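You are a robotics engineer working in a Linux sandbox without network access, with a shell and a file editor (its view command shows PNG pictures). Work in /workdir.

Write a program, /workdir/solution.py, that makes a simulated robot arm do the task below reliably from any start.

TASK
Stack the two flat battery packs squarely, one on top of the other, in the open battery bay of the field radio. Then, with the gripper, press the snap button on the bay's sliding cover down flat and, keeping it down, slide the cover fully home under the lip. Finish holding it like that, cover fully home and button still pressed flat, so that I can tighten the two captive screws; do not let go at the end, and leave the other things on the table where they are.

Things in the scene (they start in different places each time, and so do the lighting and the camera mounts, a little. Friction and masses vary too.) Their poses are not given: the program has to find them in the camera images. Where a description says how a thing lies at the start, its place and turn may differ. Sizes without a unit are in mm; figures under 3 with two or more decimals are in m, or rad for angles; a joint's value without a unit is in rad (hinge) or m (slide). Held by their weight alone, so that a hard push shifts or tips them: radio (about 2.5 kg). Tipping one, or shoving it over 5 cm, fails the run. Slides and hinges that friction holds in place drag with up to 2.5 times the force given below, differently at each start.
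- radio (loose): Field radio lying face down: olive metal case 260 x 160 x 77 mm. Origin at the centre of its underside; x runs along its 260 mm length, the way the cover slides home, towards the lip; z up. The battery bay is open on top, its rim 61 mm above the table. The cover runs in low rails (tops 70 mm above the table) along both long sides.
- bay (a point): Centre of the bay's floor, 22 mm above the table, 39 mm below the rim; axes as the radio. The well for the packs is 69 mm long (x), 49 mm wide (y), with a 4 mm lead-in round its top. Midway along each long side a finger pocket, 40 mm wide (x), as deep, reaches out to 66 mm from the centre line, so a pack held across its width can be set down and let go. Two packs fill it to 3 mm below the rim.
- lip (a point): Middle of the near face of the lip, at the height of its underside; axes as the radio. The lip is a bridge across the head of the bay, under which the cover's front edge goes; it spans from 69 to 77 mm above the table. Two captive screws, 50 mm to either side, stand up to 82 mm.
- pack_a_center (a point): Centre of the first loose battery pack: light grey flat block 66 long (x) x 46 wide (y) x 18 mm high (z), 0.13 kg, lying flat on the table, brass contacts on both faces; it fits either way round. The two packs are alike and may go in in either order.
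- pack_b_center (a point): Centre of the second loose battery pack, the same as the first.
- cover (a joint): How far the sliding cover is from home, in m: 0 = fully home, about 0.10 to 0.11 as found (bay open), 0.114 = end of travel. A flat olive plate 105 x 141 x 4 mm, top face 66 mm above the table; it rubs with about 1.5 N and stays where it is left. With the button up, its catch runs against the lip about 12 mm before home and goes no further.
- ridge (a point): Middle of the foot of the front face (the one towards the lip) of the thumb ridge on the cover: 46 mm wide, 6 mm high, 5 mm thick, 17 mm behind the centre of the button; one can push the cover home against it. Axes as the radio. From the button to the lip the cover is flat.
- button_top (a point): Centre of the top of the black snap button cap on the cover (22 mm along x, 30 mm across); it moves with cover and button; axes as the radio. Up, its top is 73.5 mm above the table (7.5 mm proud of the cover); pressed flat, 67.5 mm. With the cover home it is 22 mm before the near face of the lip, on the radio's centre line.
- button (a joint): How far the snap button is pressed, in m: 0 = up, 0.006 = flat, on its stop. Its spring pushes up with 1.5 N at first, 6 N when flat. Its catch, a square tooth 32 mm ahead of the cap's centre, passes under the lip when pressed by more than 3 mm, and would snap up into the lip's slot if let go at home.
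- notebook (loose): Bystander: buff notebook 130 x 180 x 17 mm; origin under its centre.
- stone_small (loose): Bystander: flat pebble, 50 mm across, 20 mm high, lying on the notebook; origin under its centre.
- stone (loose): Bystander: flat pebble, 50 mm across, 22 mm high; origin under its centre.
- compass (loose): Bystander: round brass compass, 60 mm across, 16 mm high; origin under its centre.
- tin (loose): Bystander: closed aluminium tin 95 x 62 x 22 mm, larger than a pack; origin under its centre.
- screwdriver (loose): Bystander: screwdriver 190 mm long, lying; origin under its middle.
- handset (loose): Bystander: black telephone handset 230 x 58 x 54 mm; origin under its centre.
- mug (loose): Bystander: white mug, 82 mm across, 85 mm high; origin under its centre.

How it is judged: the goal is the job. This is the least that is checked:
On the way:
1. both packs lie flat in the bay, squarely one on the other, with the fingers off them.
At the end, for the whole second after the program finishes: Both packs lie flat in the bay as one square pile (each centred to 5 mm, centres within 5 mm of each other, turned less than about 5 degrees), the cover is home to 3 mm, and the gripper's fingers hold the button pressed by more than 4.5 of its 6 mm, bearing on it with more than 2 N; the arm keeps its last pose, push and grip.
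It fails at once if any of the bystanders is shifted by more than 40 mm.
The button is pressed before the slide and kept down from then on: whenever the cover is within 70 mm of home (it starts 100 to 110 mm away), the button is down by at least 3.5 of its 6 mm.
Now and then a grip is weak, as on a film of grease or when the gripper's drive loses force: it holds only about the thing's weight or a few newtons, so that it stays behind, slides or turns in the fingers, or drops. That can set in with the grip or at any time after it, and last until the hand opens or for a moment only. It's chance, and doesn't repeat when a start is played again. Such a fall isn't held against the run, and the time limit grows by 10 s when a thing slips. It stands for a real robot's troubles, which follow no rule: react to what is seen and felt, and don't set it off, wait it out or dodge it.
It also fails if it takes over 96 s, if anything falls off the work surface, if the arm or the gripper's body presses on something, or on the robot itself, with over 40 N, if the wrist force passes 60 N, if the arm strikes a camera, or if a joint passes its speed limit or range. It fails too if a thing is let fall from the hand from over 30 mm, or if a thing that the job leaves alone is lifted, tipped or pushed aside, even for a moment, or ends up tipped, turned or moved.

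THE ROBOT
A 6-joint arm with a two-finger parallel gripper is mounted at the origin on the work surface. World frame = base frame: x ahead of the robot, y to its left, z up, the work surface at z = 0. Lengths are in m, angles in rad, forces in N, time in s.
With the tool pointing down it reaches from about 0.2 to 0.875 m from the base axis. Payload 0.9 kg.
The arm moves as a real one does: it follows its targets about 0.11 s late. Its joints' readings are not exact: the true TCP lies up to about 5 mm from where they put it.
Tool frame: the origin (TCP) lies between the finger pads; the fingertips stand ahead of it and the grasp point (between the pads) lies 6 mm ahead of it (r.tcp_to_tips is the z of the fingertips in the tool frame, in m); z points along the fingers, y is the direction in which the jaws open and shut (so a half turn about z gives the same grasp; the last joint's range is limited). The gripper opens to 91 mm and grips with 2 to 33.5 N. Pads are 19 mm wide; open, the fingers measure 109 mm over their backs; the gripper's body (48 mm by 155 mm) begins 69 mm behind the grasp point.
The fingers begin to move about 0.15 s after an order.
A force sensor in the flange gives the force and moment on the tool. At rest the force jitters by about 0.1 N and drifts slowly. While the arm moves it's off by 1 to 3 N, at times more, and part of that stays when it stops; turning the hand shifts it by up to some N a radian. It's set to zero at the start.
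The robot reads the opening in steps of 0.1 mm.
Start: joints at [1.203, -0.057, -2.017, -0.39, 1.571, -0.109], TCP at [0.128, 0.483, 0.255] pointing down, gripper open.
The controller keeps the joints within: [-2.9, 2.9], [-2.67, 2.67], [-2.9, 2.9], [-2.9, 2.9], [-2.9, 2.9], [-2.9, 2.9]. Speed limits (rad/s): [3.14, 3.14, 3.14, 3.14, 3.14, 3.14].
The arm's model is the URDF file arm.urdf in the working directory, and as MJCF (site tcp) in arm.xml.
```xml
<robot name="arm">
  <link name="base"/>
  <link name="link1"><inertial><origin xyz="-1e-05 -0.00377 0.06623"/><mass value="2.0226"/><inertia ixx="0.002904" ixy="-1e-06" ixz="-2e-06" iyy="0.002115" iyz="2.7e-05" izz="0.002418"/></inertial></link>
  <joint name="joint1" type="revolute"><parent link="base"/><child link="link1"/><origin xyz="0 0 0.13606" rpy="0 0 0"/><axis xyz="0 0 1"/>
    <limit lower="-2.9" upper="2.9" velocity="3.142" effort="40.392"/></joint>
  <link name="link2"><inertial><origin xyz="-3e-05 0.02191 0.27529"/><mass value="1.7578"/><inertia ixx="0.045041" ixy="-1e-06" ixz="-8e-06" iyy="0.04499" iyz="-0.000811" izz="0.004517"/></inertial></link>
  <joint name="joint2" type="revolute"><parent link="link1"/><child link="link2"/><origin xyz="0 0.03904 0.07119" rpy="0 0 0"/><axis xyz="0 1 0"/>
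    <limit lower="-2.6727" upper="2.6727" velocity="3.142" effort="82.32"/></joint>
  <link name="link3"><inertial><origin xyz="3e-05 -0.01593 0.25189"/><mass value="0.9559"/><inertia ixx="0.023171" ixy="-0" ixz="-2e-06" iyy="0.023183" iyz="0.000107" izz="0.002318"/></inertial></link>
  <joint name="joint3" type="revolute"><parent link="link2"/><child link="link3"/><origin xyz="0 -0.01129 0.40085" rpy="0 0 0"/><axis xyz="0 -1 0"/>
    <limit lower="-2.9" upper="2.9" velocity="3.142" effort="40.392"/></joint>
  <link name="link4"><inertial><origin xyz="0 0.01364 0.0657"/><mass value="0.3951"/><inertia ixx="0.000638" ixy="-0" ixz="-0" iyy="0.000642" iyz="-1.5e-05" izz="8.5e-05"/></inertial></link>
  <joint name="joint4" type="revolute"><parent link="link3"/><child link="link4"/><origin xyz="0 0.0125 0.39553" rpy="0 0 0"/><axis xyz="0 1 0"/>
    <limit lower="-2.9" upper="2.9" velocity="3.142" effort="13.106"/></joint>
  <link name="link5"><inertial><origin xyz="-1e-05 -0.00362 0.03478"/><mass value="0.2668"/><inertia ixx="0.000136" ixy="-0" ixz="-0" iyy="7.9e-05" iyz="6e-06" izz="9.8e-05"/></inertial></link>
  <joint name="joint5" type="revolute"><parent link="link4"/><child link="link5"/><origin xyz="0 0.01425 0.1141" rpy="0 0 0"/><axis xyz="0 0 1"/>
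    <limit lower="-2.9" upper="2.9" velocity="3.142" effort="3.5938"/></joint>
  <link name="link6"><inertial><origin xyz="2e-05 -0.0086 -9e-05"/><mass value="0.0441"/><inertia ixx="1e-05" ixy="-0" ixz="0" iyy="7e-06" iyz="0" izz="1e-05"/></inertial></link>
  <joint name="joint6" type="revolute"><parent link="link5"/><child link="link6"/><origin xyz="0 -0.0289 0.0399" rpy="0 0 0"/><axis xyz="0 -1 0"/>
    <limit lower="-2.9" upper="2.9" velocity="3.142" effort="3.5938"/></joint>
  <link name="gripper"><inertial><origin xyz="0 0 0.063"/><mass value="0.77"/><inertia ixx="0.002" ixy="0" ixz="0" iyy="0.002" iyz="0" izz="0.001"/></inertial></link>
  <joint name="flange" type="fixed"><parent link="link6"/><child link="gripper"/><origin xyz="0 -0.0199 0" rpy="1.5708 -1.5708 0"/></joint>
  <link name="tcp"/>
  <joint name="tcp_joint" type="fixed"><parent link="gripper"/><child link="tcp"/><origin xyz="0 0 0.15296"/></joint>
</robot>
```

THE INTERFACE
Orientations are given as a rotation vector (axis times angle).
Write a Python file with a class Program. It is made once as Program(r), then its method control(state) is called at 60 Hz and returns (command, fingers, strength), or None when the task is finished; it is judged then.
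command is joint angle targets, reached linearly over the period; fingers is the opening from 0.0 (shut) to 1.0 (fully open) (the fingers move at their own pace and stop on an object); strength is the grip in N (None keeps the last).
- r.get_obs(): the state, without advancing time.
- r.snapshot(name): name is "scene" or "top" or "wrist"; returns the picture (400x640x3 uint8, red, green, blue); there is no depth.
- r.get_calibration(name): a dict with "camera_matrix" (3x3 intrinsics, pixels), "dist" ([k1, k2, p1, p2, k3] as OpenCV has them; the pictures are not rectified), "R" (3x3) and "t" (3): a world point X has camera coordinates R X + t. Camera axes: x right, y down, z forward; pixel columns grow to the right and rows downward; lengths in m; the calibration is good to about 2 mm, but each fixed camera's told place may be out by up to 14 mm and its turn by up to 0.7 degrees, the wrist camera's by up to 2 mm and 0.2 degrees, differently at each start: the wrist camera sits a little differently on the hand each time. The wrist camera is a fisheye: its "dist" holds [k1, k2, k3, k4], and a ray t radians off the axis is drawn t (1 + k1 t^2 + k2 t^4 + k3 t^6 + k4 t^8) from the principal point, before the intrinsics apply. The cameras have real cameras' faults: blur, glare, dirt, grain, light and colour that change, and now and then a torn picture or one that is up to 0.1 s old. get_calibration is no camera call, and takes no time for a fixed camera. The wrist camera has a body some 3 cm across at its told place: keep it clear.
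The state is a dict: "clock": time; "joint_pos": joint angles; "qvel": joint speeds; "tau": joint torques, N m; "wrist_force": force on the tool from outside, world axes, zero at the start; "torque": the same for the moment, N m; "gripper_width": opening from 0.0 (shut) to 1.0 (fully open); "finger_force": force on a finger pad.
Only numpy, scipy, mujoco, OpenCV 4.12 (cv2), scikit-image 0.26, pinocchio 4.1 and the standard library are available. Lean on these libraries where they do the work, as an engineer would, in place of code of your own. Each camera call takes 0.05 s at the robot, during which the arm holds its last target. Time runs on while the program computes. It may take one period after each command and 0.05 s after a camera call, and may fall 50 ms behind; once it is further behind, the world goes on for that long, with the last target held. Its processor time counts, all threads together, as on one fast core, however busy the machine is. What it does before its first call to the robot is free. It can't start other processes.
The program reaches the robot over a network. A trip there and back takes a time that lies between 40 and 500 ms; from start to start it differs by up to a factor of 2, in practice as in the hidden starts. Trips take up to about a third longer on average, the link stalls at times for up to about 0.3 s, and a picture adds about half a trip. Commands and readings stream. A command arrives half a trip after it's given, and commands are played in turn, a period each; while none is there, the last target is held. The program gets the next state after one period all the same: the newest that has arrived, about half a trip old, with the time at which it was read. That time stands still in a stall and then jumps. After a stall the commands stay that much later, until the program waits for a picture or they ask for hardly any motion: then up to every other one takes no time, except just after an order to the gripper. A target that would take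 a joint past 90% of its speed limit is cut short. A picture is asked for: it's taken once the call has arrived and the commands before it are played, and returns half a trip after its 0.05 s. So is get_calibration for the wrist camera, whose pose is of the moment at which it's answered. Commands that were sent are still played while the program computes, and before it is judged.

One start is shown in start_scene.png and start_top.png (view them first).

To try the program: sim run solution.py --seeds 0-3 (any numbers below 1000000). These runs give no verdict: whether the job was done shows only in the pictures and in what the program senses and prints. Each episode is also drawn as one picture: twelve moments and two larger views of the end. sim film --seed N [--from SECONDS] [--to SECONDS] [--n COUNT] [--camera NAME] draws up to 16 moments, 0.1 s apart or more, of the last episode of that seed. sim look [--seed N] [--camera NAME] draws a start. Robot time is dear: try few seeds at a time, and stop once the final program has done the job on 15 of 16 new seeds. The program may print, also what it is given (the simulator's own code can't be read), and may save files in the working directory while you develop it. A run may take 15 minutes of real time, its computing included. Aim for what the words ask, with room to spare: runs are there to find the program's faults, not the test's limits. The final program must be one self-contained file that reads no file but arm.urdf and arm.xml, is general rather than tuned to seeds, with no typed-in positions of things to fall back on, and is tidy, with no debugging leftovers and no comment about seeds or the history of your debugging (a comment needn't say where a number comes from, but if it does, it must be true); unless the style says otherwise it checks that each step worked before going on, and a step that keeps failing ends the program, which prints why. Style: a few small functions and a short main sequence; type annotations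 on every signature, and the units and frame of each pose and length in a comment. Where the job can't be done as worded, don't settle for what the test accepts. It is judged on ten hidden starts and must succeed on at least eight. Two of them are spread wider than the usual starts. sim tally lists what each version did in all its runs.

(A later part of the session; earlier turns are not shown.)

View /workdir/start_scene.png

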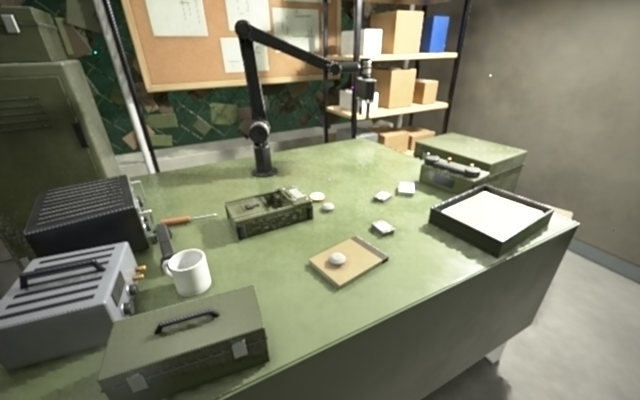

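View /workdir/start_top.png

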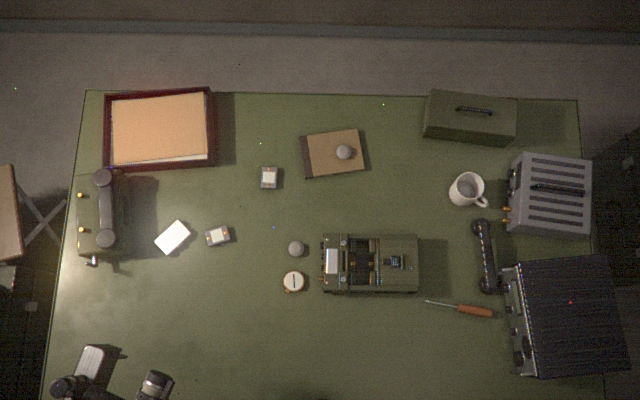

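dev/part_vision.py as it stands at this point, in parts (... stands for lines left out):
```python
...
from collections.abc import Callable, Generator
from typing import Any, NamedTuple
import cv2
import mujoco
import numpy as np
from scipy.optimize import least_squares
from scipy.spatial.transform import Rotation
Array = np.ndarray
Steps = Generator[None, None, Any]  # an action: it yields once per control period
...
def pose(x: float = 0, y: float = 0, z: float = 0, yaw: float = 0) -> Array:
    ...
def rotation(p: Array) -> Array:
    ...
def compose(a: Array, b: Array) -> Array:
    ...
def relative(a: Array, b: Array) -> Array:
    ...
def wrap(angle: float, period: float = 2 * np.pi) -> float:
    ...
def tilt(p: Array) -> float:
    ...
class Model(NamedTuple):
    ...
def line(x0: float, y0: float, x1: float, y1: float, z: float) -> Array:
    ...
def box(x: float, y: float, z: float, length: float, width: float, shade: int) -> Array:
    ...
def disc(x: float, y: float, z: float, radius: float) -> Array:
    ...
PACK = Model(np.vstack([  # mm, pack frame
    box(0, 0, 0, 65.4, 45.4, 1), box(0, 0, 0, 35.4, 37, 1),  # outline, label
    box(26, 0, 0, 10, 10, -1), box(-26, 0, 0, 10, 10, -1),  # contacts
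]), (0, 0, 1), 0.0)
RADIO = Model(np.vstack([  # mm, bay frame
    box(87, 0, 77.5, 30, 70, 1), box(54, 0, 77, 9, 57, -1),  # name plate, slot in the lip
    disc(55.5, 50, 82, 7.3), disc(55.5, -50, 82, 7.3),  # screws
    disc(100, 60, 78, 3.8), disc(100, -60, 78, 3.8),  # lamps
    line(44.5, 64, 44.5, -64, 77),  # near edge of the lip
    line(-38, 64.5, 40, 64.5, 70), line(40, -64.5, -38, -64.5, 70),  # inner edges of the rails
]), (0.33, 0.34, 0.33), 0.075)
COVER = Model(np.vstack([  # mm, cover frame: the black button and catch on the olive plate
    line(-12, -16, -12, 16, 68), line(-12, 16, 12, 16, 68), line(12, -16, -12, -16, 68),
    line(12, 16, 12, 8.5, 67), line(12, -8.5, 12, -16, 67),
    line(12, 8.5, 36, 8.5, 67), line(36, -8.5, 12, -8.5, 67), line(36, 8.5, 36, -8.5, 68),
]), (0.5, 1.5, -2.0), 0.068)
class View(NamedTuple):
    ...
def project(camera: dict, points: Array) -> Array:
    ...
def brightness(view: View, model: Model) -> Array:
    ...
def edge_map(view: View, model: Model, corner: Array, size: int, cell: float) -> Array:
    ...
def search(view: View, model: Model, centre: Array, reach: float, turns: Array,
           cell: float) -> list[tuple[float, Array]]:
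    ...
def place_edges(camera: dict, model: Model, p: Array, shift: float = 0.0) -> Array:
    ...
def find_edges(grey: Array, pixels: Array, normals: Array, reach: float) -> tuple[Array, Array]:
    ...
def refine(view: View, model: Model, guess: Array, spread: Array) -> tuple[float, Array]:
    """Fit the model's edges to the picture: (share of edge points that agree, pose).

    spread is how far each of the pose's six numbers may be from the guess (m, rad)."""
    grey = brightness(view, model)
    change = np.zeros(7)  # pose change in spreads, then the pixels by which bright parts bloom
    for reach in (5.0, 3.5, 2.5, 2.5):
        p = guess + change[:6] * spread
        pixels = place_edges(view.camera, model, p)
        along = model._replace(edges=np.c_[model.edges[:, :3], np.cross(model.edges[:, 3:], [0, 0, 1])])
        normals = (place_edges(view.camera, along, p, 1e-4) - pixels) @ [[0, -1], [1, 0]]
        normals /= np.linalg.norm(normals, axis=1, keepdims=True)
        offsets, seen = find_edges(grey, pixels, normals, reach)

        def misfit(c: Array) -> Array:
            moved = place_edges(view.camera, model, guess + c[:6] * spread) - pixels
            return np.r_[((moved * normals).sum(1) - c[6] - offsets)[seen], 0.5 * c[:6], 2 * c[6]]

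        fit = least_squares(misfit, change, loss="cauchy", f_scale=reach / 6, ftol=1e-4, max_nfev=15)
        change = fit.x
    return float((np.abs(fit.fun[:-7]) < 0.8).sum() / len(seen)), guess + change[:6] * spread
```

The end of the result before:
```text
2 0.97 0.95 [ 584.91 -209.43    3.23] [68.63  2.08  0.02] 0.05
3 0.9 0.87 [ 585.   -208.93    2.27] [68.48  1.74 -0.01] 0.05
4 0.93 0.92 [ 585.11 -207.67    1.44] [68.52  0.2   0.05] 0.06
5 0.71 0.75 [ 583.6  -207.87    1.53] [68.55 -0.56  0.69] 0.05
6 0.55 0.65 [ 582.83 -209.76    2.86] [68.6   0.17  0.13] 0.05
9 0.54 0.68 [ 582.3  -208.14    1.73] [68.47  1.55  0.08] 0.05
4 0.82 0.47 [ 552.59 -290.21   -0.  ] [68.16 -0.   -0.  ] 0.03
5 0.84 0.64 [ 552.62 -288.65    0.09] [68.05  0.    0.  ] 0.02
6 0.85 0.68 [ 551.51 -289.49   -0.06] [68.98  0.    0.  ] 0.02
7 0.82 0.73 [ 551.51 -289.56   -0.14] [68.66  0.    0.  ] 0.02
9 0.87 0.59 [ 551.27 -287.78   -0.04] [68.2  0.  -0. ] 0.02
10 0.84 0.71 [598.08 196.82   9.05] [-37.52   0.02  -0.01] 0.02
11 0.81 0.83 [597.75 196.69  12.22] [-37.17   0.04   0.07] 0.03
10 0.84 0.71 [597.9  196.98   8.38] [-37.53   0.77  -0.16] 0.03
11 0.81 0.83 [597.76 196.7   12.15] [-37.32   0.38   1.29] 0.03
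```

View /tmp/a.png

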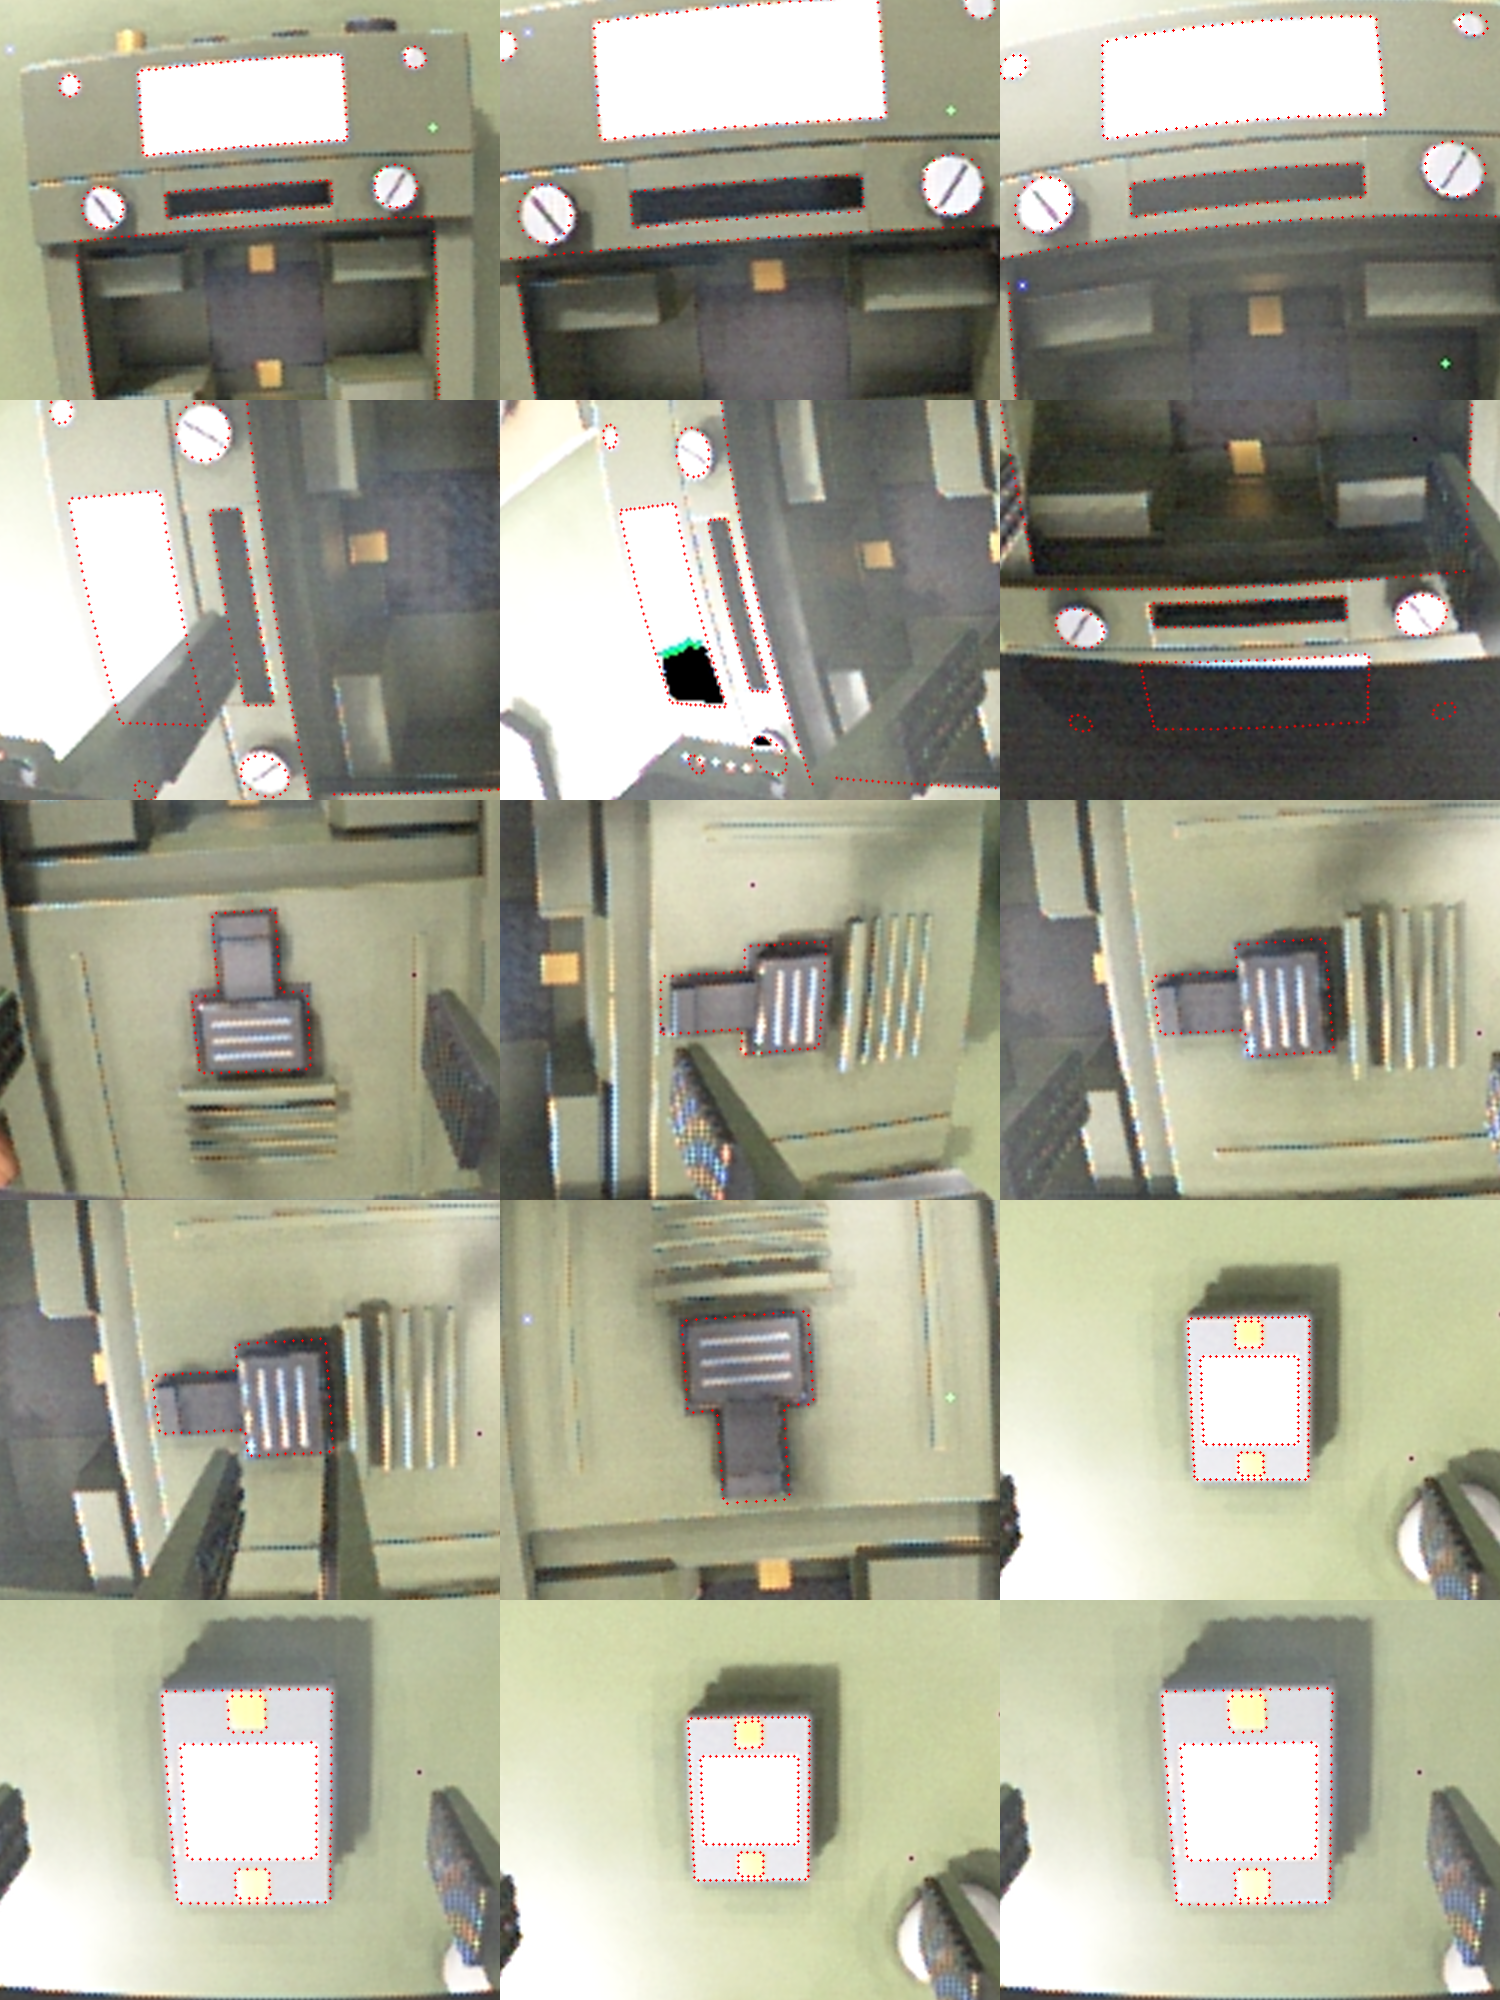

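```bash
cd /workdir; cat > dev/part_hand.py <<'E'


# ---------------------------------------------------------------- the arm

RATE = 60  # control periods a second
JAW_TRAVEL = 0.091  # m
TOOL_IN_HAND = np.diag([1.0, -1.0, -1.0])  # the tool's axes in the hand frame


class Failed(Exception):
    """A step did not work; the text says why."""


class Hand:
    """The arm's targets and readings, in terms of the hand's pose."""

    def __init__(self, r: Any) -> None:
        self.model = mujoco.MjModel.from_xml_path("arm.xml")
        self.data = mujoco.MjData(self.model)
        self.r = r
        self.state = r.get_obs()
        self.joints = np.array(self.state["joint_pos"])
        self.target = self.measured()
        self.opening = JAW_TRAVEL
        self.strength = 15.0
        self.zero = np.zeros(3)

    def forward(self, joints: Array) -> tuple[Array, Array]:
        """World position (m) and rotation matrix of the TCP."""
        self.data.qpos[:] = joints
        mujoco.mj_kinematics(self.model, self.data)
        return self.data.site("tcp").xpos.copy(), self.data.site("tcp").xmat.reshape(3, 3).copy()

    def measured(self) -> Array:
        """The hand's pose by the joints' readings, with its yaw unwrapped as the joints have it."""
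        joints = self.state["joint_pos"]
        tcp, axes = self.forward(joints)
        turn = Rotation.from_matrix(axes @ TOOL_IN_HAND).as_euler("ZYX")
        turn[0] = joints[0] - joints[5] + wrap(turn[0] - joints[0] + joints[5])
        return np.r_[tcp + self.r.tcp_to_tips * axes[:, 2], turn]

    def width(self) -> float:
        return self.state["gripper_width"] * JAW_TRAVEL

    def force(self) -> Array:
        """Force on the hand (N, world axes) since the last settle."""
        return self.state["wrist_force"] - self.zero

    def aim(self, target: Array) -> None:
        """Set the joint targets for a hand pose close to the last."""
        axes = rotation(target) @ TOOL_IN_HAND
        tcp = target[:3] - self.r.tcp_to_tips * axes[:, 2]
        jacobian = np.zeros((6, 6))
        joints = self.joints
        for _ in range(3):
            at, at_axes = self.forward(joints)
            mujoco.mj_comPos(self.model, self.data)
            mujoco.mj_jacSite(self.model, self.data, jacobian[:3], jacobian[3:], 0)
            error = np.r_[tcp - at, Rotation.from_matrix(axes @ at_axes.T).as_rotvec()]
            joints = joints + np.linalg.solve(jacobian, error)
        if (np.abs(joints) > self.model.jnt_range[:, 1] - 0.02).any() or np.abs(joints - self.joints).max() > 0.1:
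            raise Failed(f"the arm cannot reach {target[:3].round(3)}")
        self.joints, self.target = joints, target.copy()

    def move(self, goal: Array, speed: float = 0.45) -> Steps:
        """Go smoothly and in a straight line to a pose; speed is the peak (m/s)."""
        start, change = self.target, goal - self.target
        swing = np.arctan2(goal[1], goal[0]) - np.arctan2(start[1], start[0])
        turn = max(abs(change[3] - swing), *np.abs(change[4:]))
        length = np.linalg.norm(change[:3])
        seconds = max(1.875 * length / speed, 1.875 * turn / 2.0, 2.2 * length ** 0.5, 0.2)
        for u in np.linspace(0, 1, round(seconds * RATE) + 1)[1:]:
            self.aim(start + change * u ** 3 * (10 - 15 * u + 6 * u * u))
            yield

    def wait(self, seconds: float) -> Steps:
        for _ in range(round(seconds * RATE)):
            yield

    def settle(self) -> Steps:
        """Wait until the readings show the arm at its target, and zero the force there."""
        for _ in range(RATE):
            if np.linalg.norm(self.measured()[:3] - self.target[:3]) < 0.0006:
                break
            yield
        forces = []
        for _ in range(8):
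            yield
            forces.append(self.state["wrist_force"])
        self.zero = np.mean(forces, 0)

    def look(self, name: str = "wrist") -> Steps:
        """A View, taken once the arm has come to rest."""
        yield from self.wait(0.3)
        view = View(self.r.snapshot(name), self.r.get_calibration(name))
        self.state = self.r.get_obs()
        return view
E
sed -i 's/^    for reach in (5.0, 3.5, 2.5, 2.5):/    for reach in (4.0, 3.0, 2.5):/' dev/part_vision.py
cat dev/part_vision.py dev/part_hand.py > dev/probe2.py; cat >> dev/probe2.py <<'E'
import pickle,time
np.set_printoptions(suppress=True,precision=2,linewidth=160)
def S(p): return np.r_[p[:3]*1000,np.degrees(p[3:])]
PICS=[];LOG=[];MARK=[]
def see(h,m,g,sp,tag,reach=.035,turn=9):
    v=yield from h.look()
    r=search(v,m,g,reach,np.radians(np.arange(-turn,turn+1,3)),.0012)
    q,p=refine(v,m,r[0][1],np.array(sp)); print(tag,round(h.state['clock'],1),round(r[0][0],2),round(q,2),S(p))
    PICS.append((tag,tuple(v),h.measured(),p)); return p,v
def touch(h,d,dist,speed,thr,tag):
    yield from h.settle(); a=len(LOG); d=np.array(d)
    for i in range(int(dist/speed*60)):
        if -h.force()@d>thr: break
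        h.aim(h.target+np.r_[d,0,0,0]*speed/60); yield
    m=h.measured(); yield from h.wait(.5); print('touch',tag,S(m),h.force(),S(h.target),S(h.measured())); MARK.append((tag,a,len(LOG)))
    return m
L=[.003,.003,.004,.05,1e-5,1e-5]
def main(h):
    v=yield from h.look('top')
    bay=search(v,RADIO,pose(.53,0),.45,np.radians(np.arange(0,360,5)),.003)[0][1]
    packs=search(v,PACK,pose(.53,0.1,.018),.5,np.radians(np.arange(0,180,10)),.0025)[:2]
    h.opening=.058
    for lev,(_,p) in enumerate(packs):
        p[3]=1.0+wrap(p[3]-1.0,np.pi)
        yield from h.move(compose(pose(p[0],p[1],.105,p[3]),pose(-.07)))
        p,v=yield from see(h,PACK,p,L,'pack'); p[2]=.018
        yield from h.move(pose(p[0],p[1],.105,p[3]))
        p,v=yield from see(h,PACK,p,L,'pack'); p[2]=.018
        p=refine(v,PACK,p,np.array([.003,.003,1e-5,.05,1e-5,1e-5]))[1]
        yield from h.move(pose(p[0],p[1],.007,p[3]))
        m=yield from touch(h,[0,0,-1],.014,.008,2,'table')
        yield from h.move(pose(p[0],p[1],m[2]+.004,p[3]))
        h.opening=0; yield from h.wait(.8); print('width',h.width(),h.state['finger_force'])
        yield from h.move(pose(p[0],p[1],.105,p[3]))
        yield from h.move(pose(bay[0],bay[1],.105,bay[3]))
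        bay,v=yield from see(h,RADIO,bay,L,'bay')
        yield from h.move(pose(bay[0],bay[1],.085,bay[3]))
        bay,v=yield from see(h,RADIO,bay,L,'bay')
        g=compose(h.measured(),pose(z=.014))
        r=search(v,PACK,g,.01,np.array([0.]),.001)
        q,pk=refine(v,PACK,r[0][1],np.array([.003,.003,.004,.02,.1,.003])); grip=relative(h.measured(),pk); print('held',r[0][0],q,S(grip),h.width())
        if h.width()<.04: return
        goal=compose(bay,pose(-grip[0],-grip[1],.022+.018*(lev+1)-.014,-grip[3])); goal[4:]=0
        yield from h.move(goal+pose(z=.045-.018*lev)); yield from h.settle(); a=len(LOG)
        yield from h.move(goal+pose(z=.005),.04); MARK.append(('insert',a,len(LOG))); print('F',h.force())
        m=yield from touch(h,[0,0,-1],.012,.008,3,'floor'); print('goal',S(goal))
        yield from h.move(m); h.opening=.058; yield from h.wait(.6)
        yield from h.move(pose(bay[0],bay[1],.105,bay[3]))
        bay,v=yield from see(h,RADIO,bay,L,'bay')
        g=compose(bay,pose(z=.04+.018*lev))
        q,pk=refine(v,PACK,g,np.array(L)); print('seated',q,S(relative(bay,pk)))
    h.opening=.023
    c=compose(bay,pose(-.083))
    yield from h.move(compose(c,pose(-.015,0,.095,-np.pi/2)))
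    c,v=yield from see(h,COVER,c,[.003,.003,1e-5,1e-5,1e-5,1e-5],'cover',.02,0)
    print(S(relative(bay,c)))
    yield from h.move(compose(c,pose(-.015,0,.078,-np.pi/2)))
    m=yield from touch(h,[0,0,-1],.016,.005,9,'button')
    v=yield from h.look(); PICS.append(('press',tuple(v),h.measured(),c))
    d=rotation(bay)[:,0]; dist=.0225-relative(bay,c)[0]; a=len(LOG)
    for i in range(int((dist+.003)/.02*60)):
        h.aim(h.target+np.r_[d*.02/60,0,0,np.clip((h.force()[2]-12)*.0002,-.002,.002)/60*0][[0,1,2,3,4,5]]+pose(z=np.clip((h.force()[2]-12)*.0002,-.002,.002)/60)); yield
    yield from h.wait(1); MARK.append(('slide',a,len(LOG))); print(h.force(),d)
    v=yield from h.look(); PICS.append(('end',tuple(v),h.measured(),c))
class Program:
    def __init__(s,r): s.h=Hand(r); s.g=main(s.h)
    def control(s,st):
        h=s.h; h.state=st; LOG.append(np.r_[st['clock'],h.target,h.measured(),h.force(),st['torque'],h.width(),st['finger_force']])
        try: next(s.g)
        except StopIteration:
            pickle.dump((np.array(LOG),PICS,MARK),open('dev/data/p2_%d.pkl'%time.time(),'wb')); return None
        return h.joints,h.opening/JAW_TRAVEL,h.strength
E
sim run dev/probe2.py --seeds 0
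```

```text
seed 0: ran (51.98 s, 1.0 s of it while the program computed)
  peaks (forces smoothed over 0.04 s; joint_speed as a share of its limit): {'wrist_N': 21.77, 'joint_speed': 0.62}
  printed:
    pack 3.9 0.89 0.87 [415.51 146.64  17.76  68.42  -0.     0.  ]
    pack 5.1 0.91 0.89 [414.86 144.7   10.71  68.1   -0.    -0.  ]
    touch table [416.11 146.71  -0.13  68.44  -0.02  -0.01] [-9.11 -3.38 18.78] [416.06 146.63  -1.93  68.38   0.     0.  ] [416.27 146.84  -0.14  68.65   0.07  -0.33]
    width 0.04582934854134679 14.997401386499405
    bay 12.0 0.92 0.86 [ 586.16 -206.96    0.98   68.5     0.     -0.  ]
    bay 13.0 0.94 0.86 [ 585.79 -207.03    0.42   68.49    0.     -0.  ]
    held 0.8661898374557495 0.702247191011236 [-0.25 -1.16 13.42 -0.4  -0.6   0.13] 0.04582934854134679
    F [-0.25 -0.39 -0.01]
    touch floor [ 585.15 -206.71   24.95   68.79    0.13   -0.1 ] [-3.11  1.36  9.56] [ 584.81 -206.37   22.09   68.89    0.      0.  ] [ 586.09 -207.     24.96   68.92    0.27   -0.33]
    goal [ 584.81 -206.37   26.42   68.89    0.      0.  ]
    bay 19.4 0.96 0.83 [ 586.31 -207.32    1.41   68.44    0.      0.  ]
    seated 0.651685393258427 [-1.86 -0.64 32.5   0.52 -0.    0.  ]
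    pack 21.5 0.89 0.87 [601.9  195.26  10.85 142.64  -0.    -0.  ]
    pack 22.8 0.92 0.88 [603.46 194.64  12.   142.58  -0.    -0.  ]
    touch table [602.57 195.97  -0.03 142.81   0.02  -0.03] [-12.75  -2.14  16.51] [602.24 195.92  -3.4  142.81   0.     0.  ] [602.96 195.99  -0.2  142.65   0.16  -0.12]
    width 0.04582934854134679 14.99356135725975
    bay 30.0 0.96 0.85 [ 586.51 -206.3     1.06   68.46    0.      0.  ]
    bay 30.9 0.94 0.84 [ 586.24 -207.03    0.81   68.45    0.      0.  ]
    held 0.8925459384918213 0.7247191011235955 [-1.44 -1.12 13.14  0.16 -0.56  0.  ] 0.04582934854134679
    F [-0.1  -0.81  0.35]
    touch floor [ 586.11 -205.45   42.62   68.3     0.02   -0.1 ] [-2.69  1.    8.99] [ 585.72 -205.28   40.21   68.29    0.      0.  ] [ 586.73 -205.68   42.6    68.34    0.2    -0.26]
    goal [ 585.72 -205.28   44.81   68.29    0.      0.  ]
    bay 36.6 0.96 0.84 [ 585.95 -207.97    1.22   68.36    0.      0.  ]
    seated 0.8595505617977528 [-1.34 -0.78 49.37  0.31 -0.    0.  ]
    cover 38.6 0.8 0.59 [ 551.83 -290.49    1.23   68.36    0.      0.  ]
    [-89.28   1.28   0.    -0.    -0.    -0.  ]
    touch button [ 547.12 -304.33   66.86  -21.58   -0.15   -0.04] [-4.49  1.91 10.75] [ 546.3  -304.43   64.39  -21.64    0.     -0.  ] [ 547.58 -304.47   66.77  -21.57   -0.26   -0.06]
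    [-3.5  -2.53  9.78] [ 0.37  0.93 -0.  ]
seed 0 drawn, picture: /workdir/pics/film_3_0.png
1 run
```

View /workdir/pics/film_3_0.png

```bash
cd /workdir; python -c "import matplotlib" ; cat > dev/pl.py <<'E'
import pickle,glob,sys,cv2,numpy as np
np.set_printoptions(suppress=True,precision=2,linewidth=200)
L,P,M=pickle.load(open(sorted(glob.glob('dev/data/p2*'))[-1],'rb'))
for tag,a,b in M[1:3]+M[-2:]:
    print(tag)
    for r in L[a:b:(12 if tag in('slide','insert') else 6)]: print(round(r[0],2),r[1:4]*1000,(r[7:10]-r[1:4])*1000,r[13:16],r[16:19],round(r[19]*1000,1))
a=[p[1][0][...,::-1] for p in P if p[0] in('bay','cover','press','end')]
a=[cv2.resize(x[50:320,160:460],None,fx=1.7,fy=1.7,interpolation=cv2.INTER_CUBIC) for x in a]
cv2.imwrite('/tmp/a.png',np.vstack([np.hstack(a[i:i+3]) for i in (0,3,6)]))
E
python dev/pl.py
```

View /tmp/a.png

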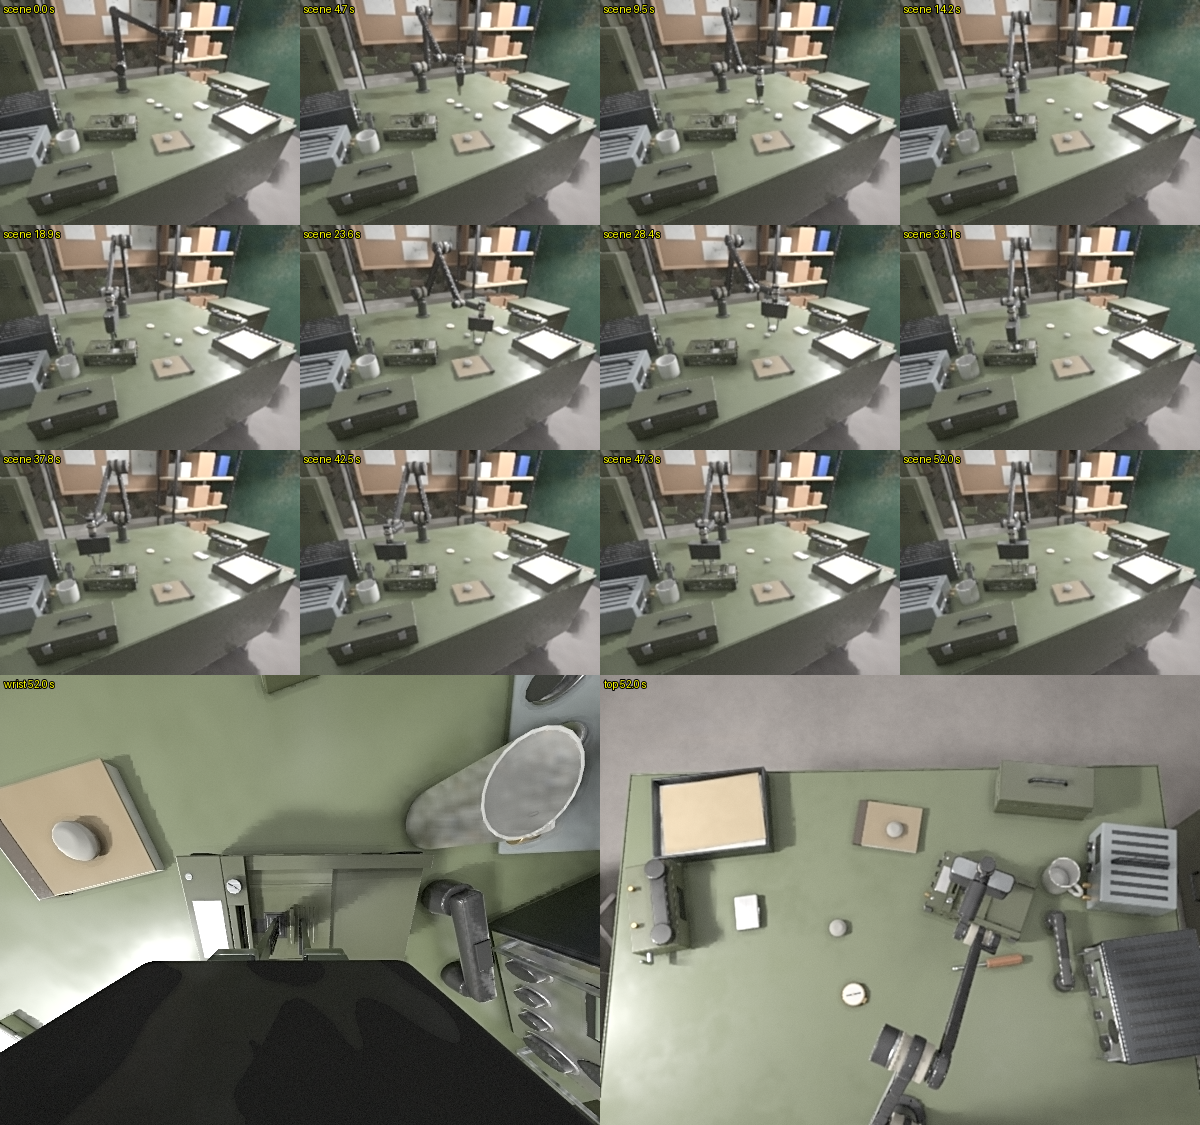

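```text
insert
13.69 [ 584.81 -206.37   71.42] [-0.14  0.2  -0.14] [0.21 0.17 0.3 ] [-0.02 -0.    0.01] 45.8
13.88 [ 584.81 -206.37   70.9 ] [-0.18  0.09  0.39] [ 0.24 -0.08 -0.25] [ 0.   -0.01  0.  ] 45.8
14.09 [ 584.81 -206.37   68.33] [-0.04  0.01  2.54] [-0.25  0.1   0.11] [ 0.    0.   -0.01] 45.8
14.29 [ 584.81 -206.37   63.2 ] [ 0.44 -0.22  5.74] [0.06 0.34 0.2 ] [-0.   -0.01 -0.01] 45.8
14.48 [ 584.81 -206.37   56.06] [ 0.2  -0.11  7.92] [-0.1   0.04  0.42] [-0.   -0.01 -0.01] 45.8
14.69 [ 584.81 -206.37   48.09] [ 0.04 -0.04  8.46] [-0.01  0.1  -0.12] [ 0.   -0.02 -0.02] 45.8
14.9 [ 584.81 -206.37   40.72] [-0.02 -0.02  7.54] [-0.38 -0.41 -0.15] [ 0.01 -0.02 -0.  ] 45.8
15.09 [ 584.81 -206.37   35.19] [-0.04 -0.    5.96] [-0.57  0.42  0.52] [0.   0.   0.01] 45.8
15.29 [ 584.81 -206.37   32.2 ] [-0.03 -0.    3.32] [ 0.09  0.26 -0.14] [-0.02 -0.01  0.01] 45.8
15.48 [ 584.81 -206.37   31.43] [-0.02 -0.01  1.04] [-0.68  0.03  0.25] [0.   0.01 0.02] 45.8
floor
15.69 [ 584.81 -206.37   31.29] [ 0.01 -0.03  0.21] [-0.06  0.2  -0.17] [-0.   -0.04 -0.  ] 45.8
15.8 [ 584.81 -206.37   30.49] [ 0.03 -0.04  1.  ] [ 0.04  0.38 -0.1 ] [ 0.   -0.03 -0.  ] 45.8
15.89 [ 584.81 -206.37   29.69] [ 0.08 -0.06  1.65] [0.17 0.4  0.07] [-0.02 -0.03  0.  ] 45.8
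15.99 [ 584.81 -206.37   28.89] [ 0.04 -0.05  1.76] [-0.41  0.58  0.25] [ 0.01 -0.01 -0.01] 45.8
16.1 [ 584.81 -206.37   28.09] [-0.01 -0.01  1.64] [0.24 0.65 0.33] [ 0.   -0.02 -0.01] 45.8
16.19 [ 584.81 -206.37   27.29] [-0.02 -0.02  1.69] [ 0.32  0.42 -0.08] [-0.01 -0.02 -0.  ] 45.8
16.29 [ 584.81 -206.37   26.49] [-0.01 -0.02  1.69] [-0.38  0.23  0.27] [-0.   -0.01 -0.01] 45.8
16.4 [ 584.81 -206.37   25.69] [-0.01 -0.02  1.63] [-0.96  0.04  0.18] [-0.01  0.    0.01] 45.8
16.5 [ 584.81 -206.37   24.89] [-0.01 -0.02  1.63] [ 0.03  0.6  -0.1 ] [ 0.01 -0.02 -0.  ] 45.8
16.59 [ 584.81 -206.37   24.09] [-0.05 -0.    1.89] [-0.24  0.32 -0.13] [-0.   -0.    0.01] 45.8
16.7 [ 584.81 -206.37   23.29] [ 0.04 -0.04  2.13] [-0.48  0.68 -0.02] [ 0.02 -0.01  0.  ] 45.8
16.79 [ 584.81 -206.37   22.49] [ 0.15 -0.22  2.47] [-0.25  0.23  1.09] [ 0.02  0.02 -0.01] 45.8
16.89 [ 584.81 -206.37   22.09] [ 0.5  -0.39  2.86] [-0.53  0.31  4.56] [ 0.11  0.22 -0.01] 45.8
16.99 [ 584.81 -206.37   22.09] [ 0.93 -0.48  2.86] [-1.56  0.39  7.86] [0.19 0.4  0.01] 45.8
17.09 [ 584.81 -206.37   22.09] [ 1.25 -0.6   2.86] [-2.89  1.39 10.55] [0.32 0.7  0.  ] 45.8
17.19 [ 584.81 -206.37   22.09] [ 1.26 -0.61  2.86] [-3.32  1.54 10.31] [0.37 0.75 0.  ] 45.8
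17.29 [ 584.81 -206.37   22.09] [ 1.29 -0.64  2.88] [-3.09  0.92  9.75] [0.33 0.69 0.  ] 45.8
button
39.22 [ 546.3  -304.43   79.14] [-0.36 -1.24  0.3 ] [-0.21  0.23  0.19] [-0.2  -0.12 -0.05] 23.0
39.33 [ 546.3  -304.43   78.64] [ 0.18 -0.26  0.7 ] [0.13 0.46 0.67] [-0.18 -0.13 -0.05] 23.0
39.43 [ 546.3  -304.43   78.14] [ 0.14 -0.14  1.11] [ 0.53 -0.13  0.59] [-0.18 -0.12 -0.06] 23.0
39.54 [ 546.3  -304.43   77.64] [ 0.11 -0.13  1.21] [ 0.34 -0.17  0.47] [-0.19 -0.11 -0.07] 23.0
39.64 [ 546.3  -304.43   77.14] [ 0.   -0.16  1.14] [0.75 0.57 0.6 ] [-0.18 -0.13 -0.06] 23.0
39.74 [ 546.3  -304.43   76.64] [-0.06 -0.2   1.07] [ 0.59 -0.06  0.65] [-0.18 -0.12 -0.05] 23.0
39.83 [ 546.3  -304.43   76.14] [-0.09 -0.22  1.11] [0.74 0.14 0.62] [-0.19 -0.12 -0.06] 23.0
39.94 [ 546.3  -304.43   75.64] [-0.12 -0.24  1.05] [0.71 0.2  0.33] [-0.18 -0.13 -0.07] 23.0
40.04 [ 546.3  -304.43   75.14] [-0.13 -0.24  1.03] [0.36 0.14 0.4 ] [-0.2  -0.13 -0.06] 23.0
40.13 [ 546.3  -304.43   74.64] [-0.13 -0.24  1.07] [ 0.31 -0.    0.07] [-0.2  -0.11 -0.06] 23.0
40.24 [ 546.3  -304.43   74.14] [-0.07 -0.14  1.03] [ 0.38 -0.29  0.56] [-0.2  -0.12 -0.06] 23.0
40.33 [ 546.3  -304.43   73.64] [-0.02 -0.05  1.07] [ 0.63 -0.24  0.11] [-0.19 -0.11 -0.07] 23.0
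40.44 [ 546.3  -304.43   73.14] [0.03 0.04 1.02] [ 0.18 -0.13  0.65] [-0.19 -0.11 -0.06] 23.0
40.54 [ 546.3  -304.43   72.64] [0.03 0.04 1.02] [ 0.36 -0.11  0.81] [-0.2  -0.13 -0.07] 23.0
40.64 [ 546.3  -304.43   72.14] [0.12 0.03 1.17] [0.11 0.41 1.7 ] [-0.12 -0.05 -0.06] 23.0
40.72 [ 546.3  -304.43   71.64] [0.24 0.01 1.52] [-0.62  0.7   2.37] [-0.08  0.05 -0.05] 23.0
40.83 [ 546.3  -304.43   71.14] [0.25 0.02 1.52] [-0.92  0.92  2.23] [-0.03  0.05 -0.05] 23.0
40.93 [ 546.3  -304.43   70.64] [0.26 0.03 1.52] [-1.19  0.87  3.1 ] [-0.02  0.09 -0.04] 23.0
41.03 [ 546.3  -304.43   70.14] [0.29 0.04 1.52] [-1.42  0.83  3.37] [-0.02  0.1  -0.04] 23.0
41.14 [ 546.3  -304.43   69.64] [0.31 0.05 1.48] [-1.2   0.8   3.57] [-0.01  0.12 -0.04] 23.0
41.23 [ 546.3  -304.43   69.14] [0.33 0.06 1.52] [-1.01  0.43  3.66] [ 0.    0.15 -0.04] 23.0
41.33 [ 546.3  -304.43   68.64] [0.35 0.06 1.53] [-1.05  0.84  4.15] [ 0.03  0.15 -0.03] 23.0
41.43 [ 546.3  -304.43   68.14] [0.37 0.07 1.54] [-0.96  0.96  4.08] [ 0.05  0.18 -0.03] 23.0
41.53 [ 546.3  -304.43   67.64] [0.39 0.08 1.55] [-1.46  0.9   4.79] [ 0.07  0.21 -0.03] 23.0
41.64 [ 546.3  -304.43   67.14] [0.41 0.09 1.52] [-1.72  0.98  5.3 ] [ 0.08  0.24 -0.03] 23.0
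41.74 [ 546.3  -304.43   66.64] [0.43 0.1  1.53] [-1.56  1.22  5.52] [ 0.09  0.25 -0.01] 23.0
41.84 [ 546.3  -304.43   66.14] [0.46 0.1  1.57] [-2.11  1.    5.78] [ 0.13  0.27 -0.03] 23.0
41.93 [ 546.3  -304.43   65.64] [0.49 0.1  1.69] [-1.93  1.01  6.38] [ 0.14  0.3  -0.03] 23.0
42.03 [ 546.3  -304.43   65.14] [0.57 0.1  1.84] [-2.48  1.27  6.98] [ 0.2   0.38 -0.  ] 23.0
42.13 [ 546.3  -304.43   64.64] [0.74 0.1  2.26] [-3.17  1.58  8.23] [0.33 0.56 0.01] 23.0
42.23 [ 546.3  -304.43   64.39] [0.89 0.09 2.42] [-4.21  2.31 10.07] [0.45 0.74 0.02] 23.0
42.33 [ 546.3  -304.43   64.39] [ 1.18 -0.03  2.4 ] [-4.05  1.49 10.01] [0.37 0.64 0.01] 23.0
42.44 [ 546.3  -304.43   64.39] [ 1.27 -0.04  2.37] [-4.51  2.   11.01] [0.44 0.74 0.03] 23.0
42.54 [ 546.3  -304.43   64.39] [ 1.28 -0.05  2.37] [-4.47  2.28 10.69] [0.43 0.74 0.03] 23.0
42.63 [ 546.3  -304.43   64.39] [ 1.28 -0.05  2.38] [-4.62  2.03 10.68] [0.44 0.75 0.04] 23.0
slide
43.31 [ 546.42 -304.12   64.39] [ 1.16 -0.36  2.38] [-4.34  1.94 10.74] [0.44 0.75 0.03] 23.0
43.5 [ 547.9  -300.4    64.34] [-0.32 -4.06  2.42] [-4.21  2.3  10.83] [0.45 0.73 0.03] 23.0
43.71 [ 549.37 -296.68   64.31] [-1.78 -7.52  2.46] [-4.88  0.35 11.26] [0.08 0.84 0.03] 23.0
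43.88 [ 550.85 -292.97   64.29] [ -3.   -10.58   2.43] [-5.15 -2.01 11.48] [-0.29  0.93  0.02] 22.9
44.1 [ 552.32 -289.25   64.27] [ -3.3  -11.88   2.44] [-5.26 -2.19 11.7 ] [-0.32  0.89  0.01] 22.9
44.3 [ 553.8  -285.53   64.25] [ -3.68 -12.87   2.44] [-5.73 -1.64 11.31] [-0.3   0.93  0.02] 22.9
44.51 [ 555.27 -281.81   64.23] [ -3.6  -12.7    2.46] [-5.23 -1.28 11.45] [-0.29  0.95  0.02] 22.9
44.71 [ 556.75 -278.09   64.23] [ -3.57 -12.68   2.45] [-5.89 -1.76 11.75] [-0.26  0.98  0.02] 22.9
44.9 [ 558.22 -274.38   64.22] [ -3.6  -12.81   2.45] [-5.74 -1.22 12.53] [-0.25  1.    0.02] 22.9
45.11 [ 559.7  -270.66   64.23] [ -3.52 -12.63   2.43] [-6.54 -1.94 12.02] [-0.25  1.04  0.02] 22.9
45.31 [ 561.18 -266.94   64.24] [ -3.49 -12.6    2.41] [-6.64 -0.8  12.18] [-0.23  1.06  0.02] 22.9
45.5 [ 562.65 -263.22   64.25] [ -3.53 -12.72   2.4 ] [-6.64 -2.   12.32] [-0.24  1.07  0.04] 22.9
45.7 [ 564.13 -259.5    64.27] [ -3.5  -12.69   2.37] [-6.59 -1.33 12.95] [-0.21  1.08  0.03] 22.9
45.91 [ 565.6  -255.79   64.29] [ -3.42 -12.49   2.34] [-6.05 -1.68 12.52] [-0.2   1.11  0.03] 22.9
46.1 [ 567.08 -252.07   64.31] [ -3.46 -12.6    2.32] [-7.08 -1.57 12.89] [-0.2   1.13  0.04] 22.9
46.3 [ 568.55 -248.35   64.34] [ -3.43 -12.57   2.3 ] [-6.49 -1.5  12.13] [-0.2   1.14  0.03] 22.9
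46.5 [ 570.03 -244.63   64.34] [ -3.41 -12.53   2.28] [-7.19 -1.26 11.95] [-0.18  1.17  0.03] 22.9
46.71 [ 571.5  -240.91   64.37] [ -3.33 -12.33   2.24] [-7.04 -0.81 13.21] [-0.19  1.18  0.04] 22.9
46.9 [ 572.98 -237.2    64.41] [ -3.37 -12.45   2.2 ] [-6.73 -1.03 12.94] [-0.16  1.18  0.02] 22.9
47.1 [ 574.45 -233.48   64.44] [ -3.35 -12.4    2.16] [-6.95 -0.66 13.31] [-0.16  1.2   0.02] 22.9
47.31 [ 575.93 -229.76   64.48] [ -3.26 -12.21   2.13] [-6.7  -0.92 13.12] [-0.17  1.21  0.04] 22.9
47.51 [ 577.4  -226.04   64.52] [ -3.24 -12.16   2.09] [-6.95 -1.61 12.86] [-0.16  1.23  0.03] 22.9
47.7 [ 578.88 -222.32   64.54] [ -3.28 -12.28   2.06] [-7.59 -1.29 13.11] [-0.17  1.25  0.03] 22.9
47.9 [ 580.35 -218.61   64.58] [ -3.24 -12.24   2.03] [-6.26 -0.73 12.68] [-0.15  1.2   0.03] 22.9
48.09 [ 581.83 -214.89   64.57] [ -3.19 -12.41   2.1 ] [-5.28 -1.95 11.19] [-0.32  0.9   0.01] 22.9
48.3 [ 583.3  -211.17   64.56] [ -3.14 -12.22   2.12] [-5.35 -2.07 12.04] [-0.32  0.87 -0.  ] 22.9
48.5 [ 584.78 -207.45   64.55] [ -3.17 -12.17   2.14] [-5.11 -2.2  12.03] [-0.35  0.83  0.01] 22.9
48.71 [ 586.25 -203.73   64.53] [ -3.16 -11.97   2.16] [-4.35 -2.37 11.79] [-0.35  0.72 -0.01] 22.9
48.89 [ 587.73 -200.02   64.51] [ -3.33 -12.24   2.21] [-4.02 -2.3  10.81] [-0.4   0.69 -0.01] 22.9
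49.1 [ 588.59 -197.85   64.47] [ -2.69 -10.5    2.31] [-3.81 -2.82 10.23] [-0.45  0.63  0.  ] 22.9
49.3 [ 588.59 -197.85   64.47] [-1.27 -6.83  2.34] [-3.18 -2.31 10.22] [-0.44  0.57 -0.01] 22.9
49.51 [ 588.59 -197.85   64.47] [-0.96 -6.06  2.34] [-3.22 -2.46  9.66] [-0.46  0.56 -0.01] 22.9
49.7 [ 588.59 -197.85   64.47] [-0.96 -6.05  2.34] [-3.25 -2.53  9.84] [-0.45  0.57 -0.01] 22.9
49.91 [ 588.59 -197.85   64.47] [-0.96 -6.06  2.34] [-3.18 -2.28  9.48] [-0.45  0.57 -0.  ] 22.9
Traceback (most recent call last):
  File "<string>", line 1, in <module>
    import matplotlib
ModuleNotFoundError: No module named 'matplotlib'
```

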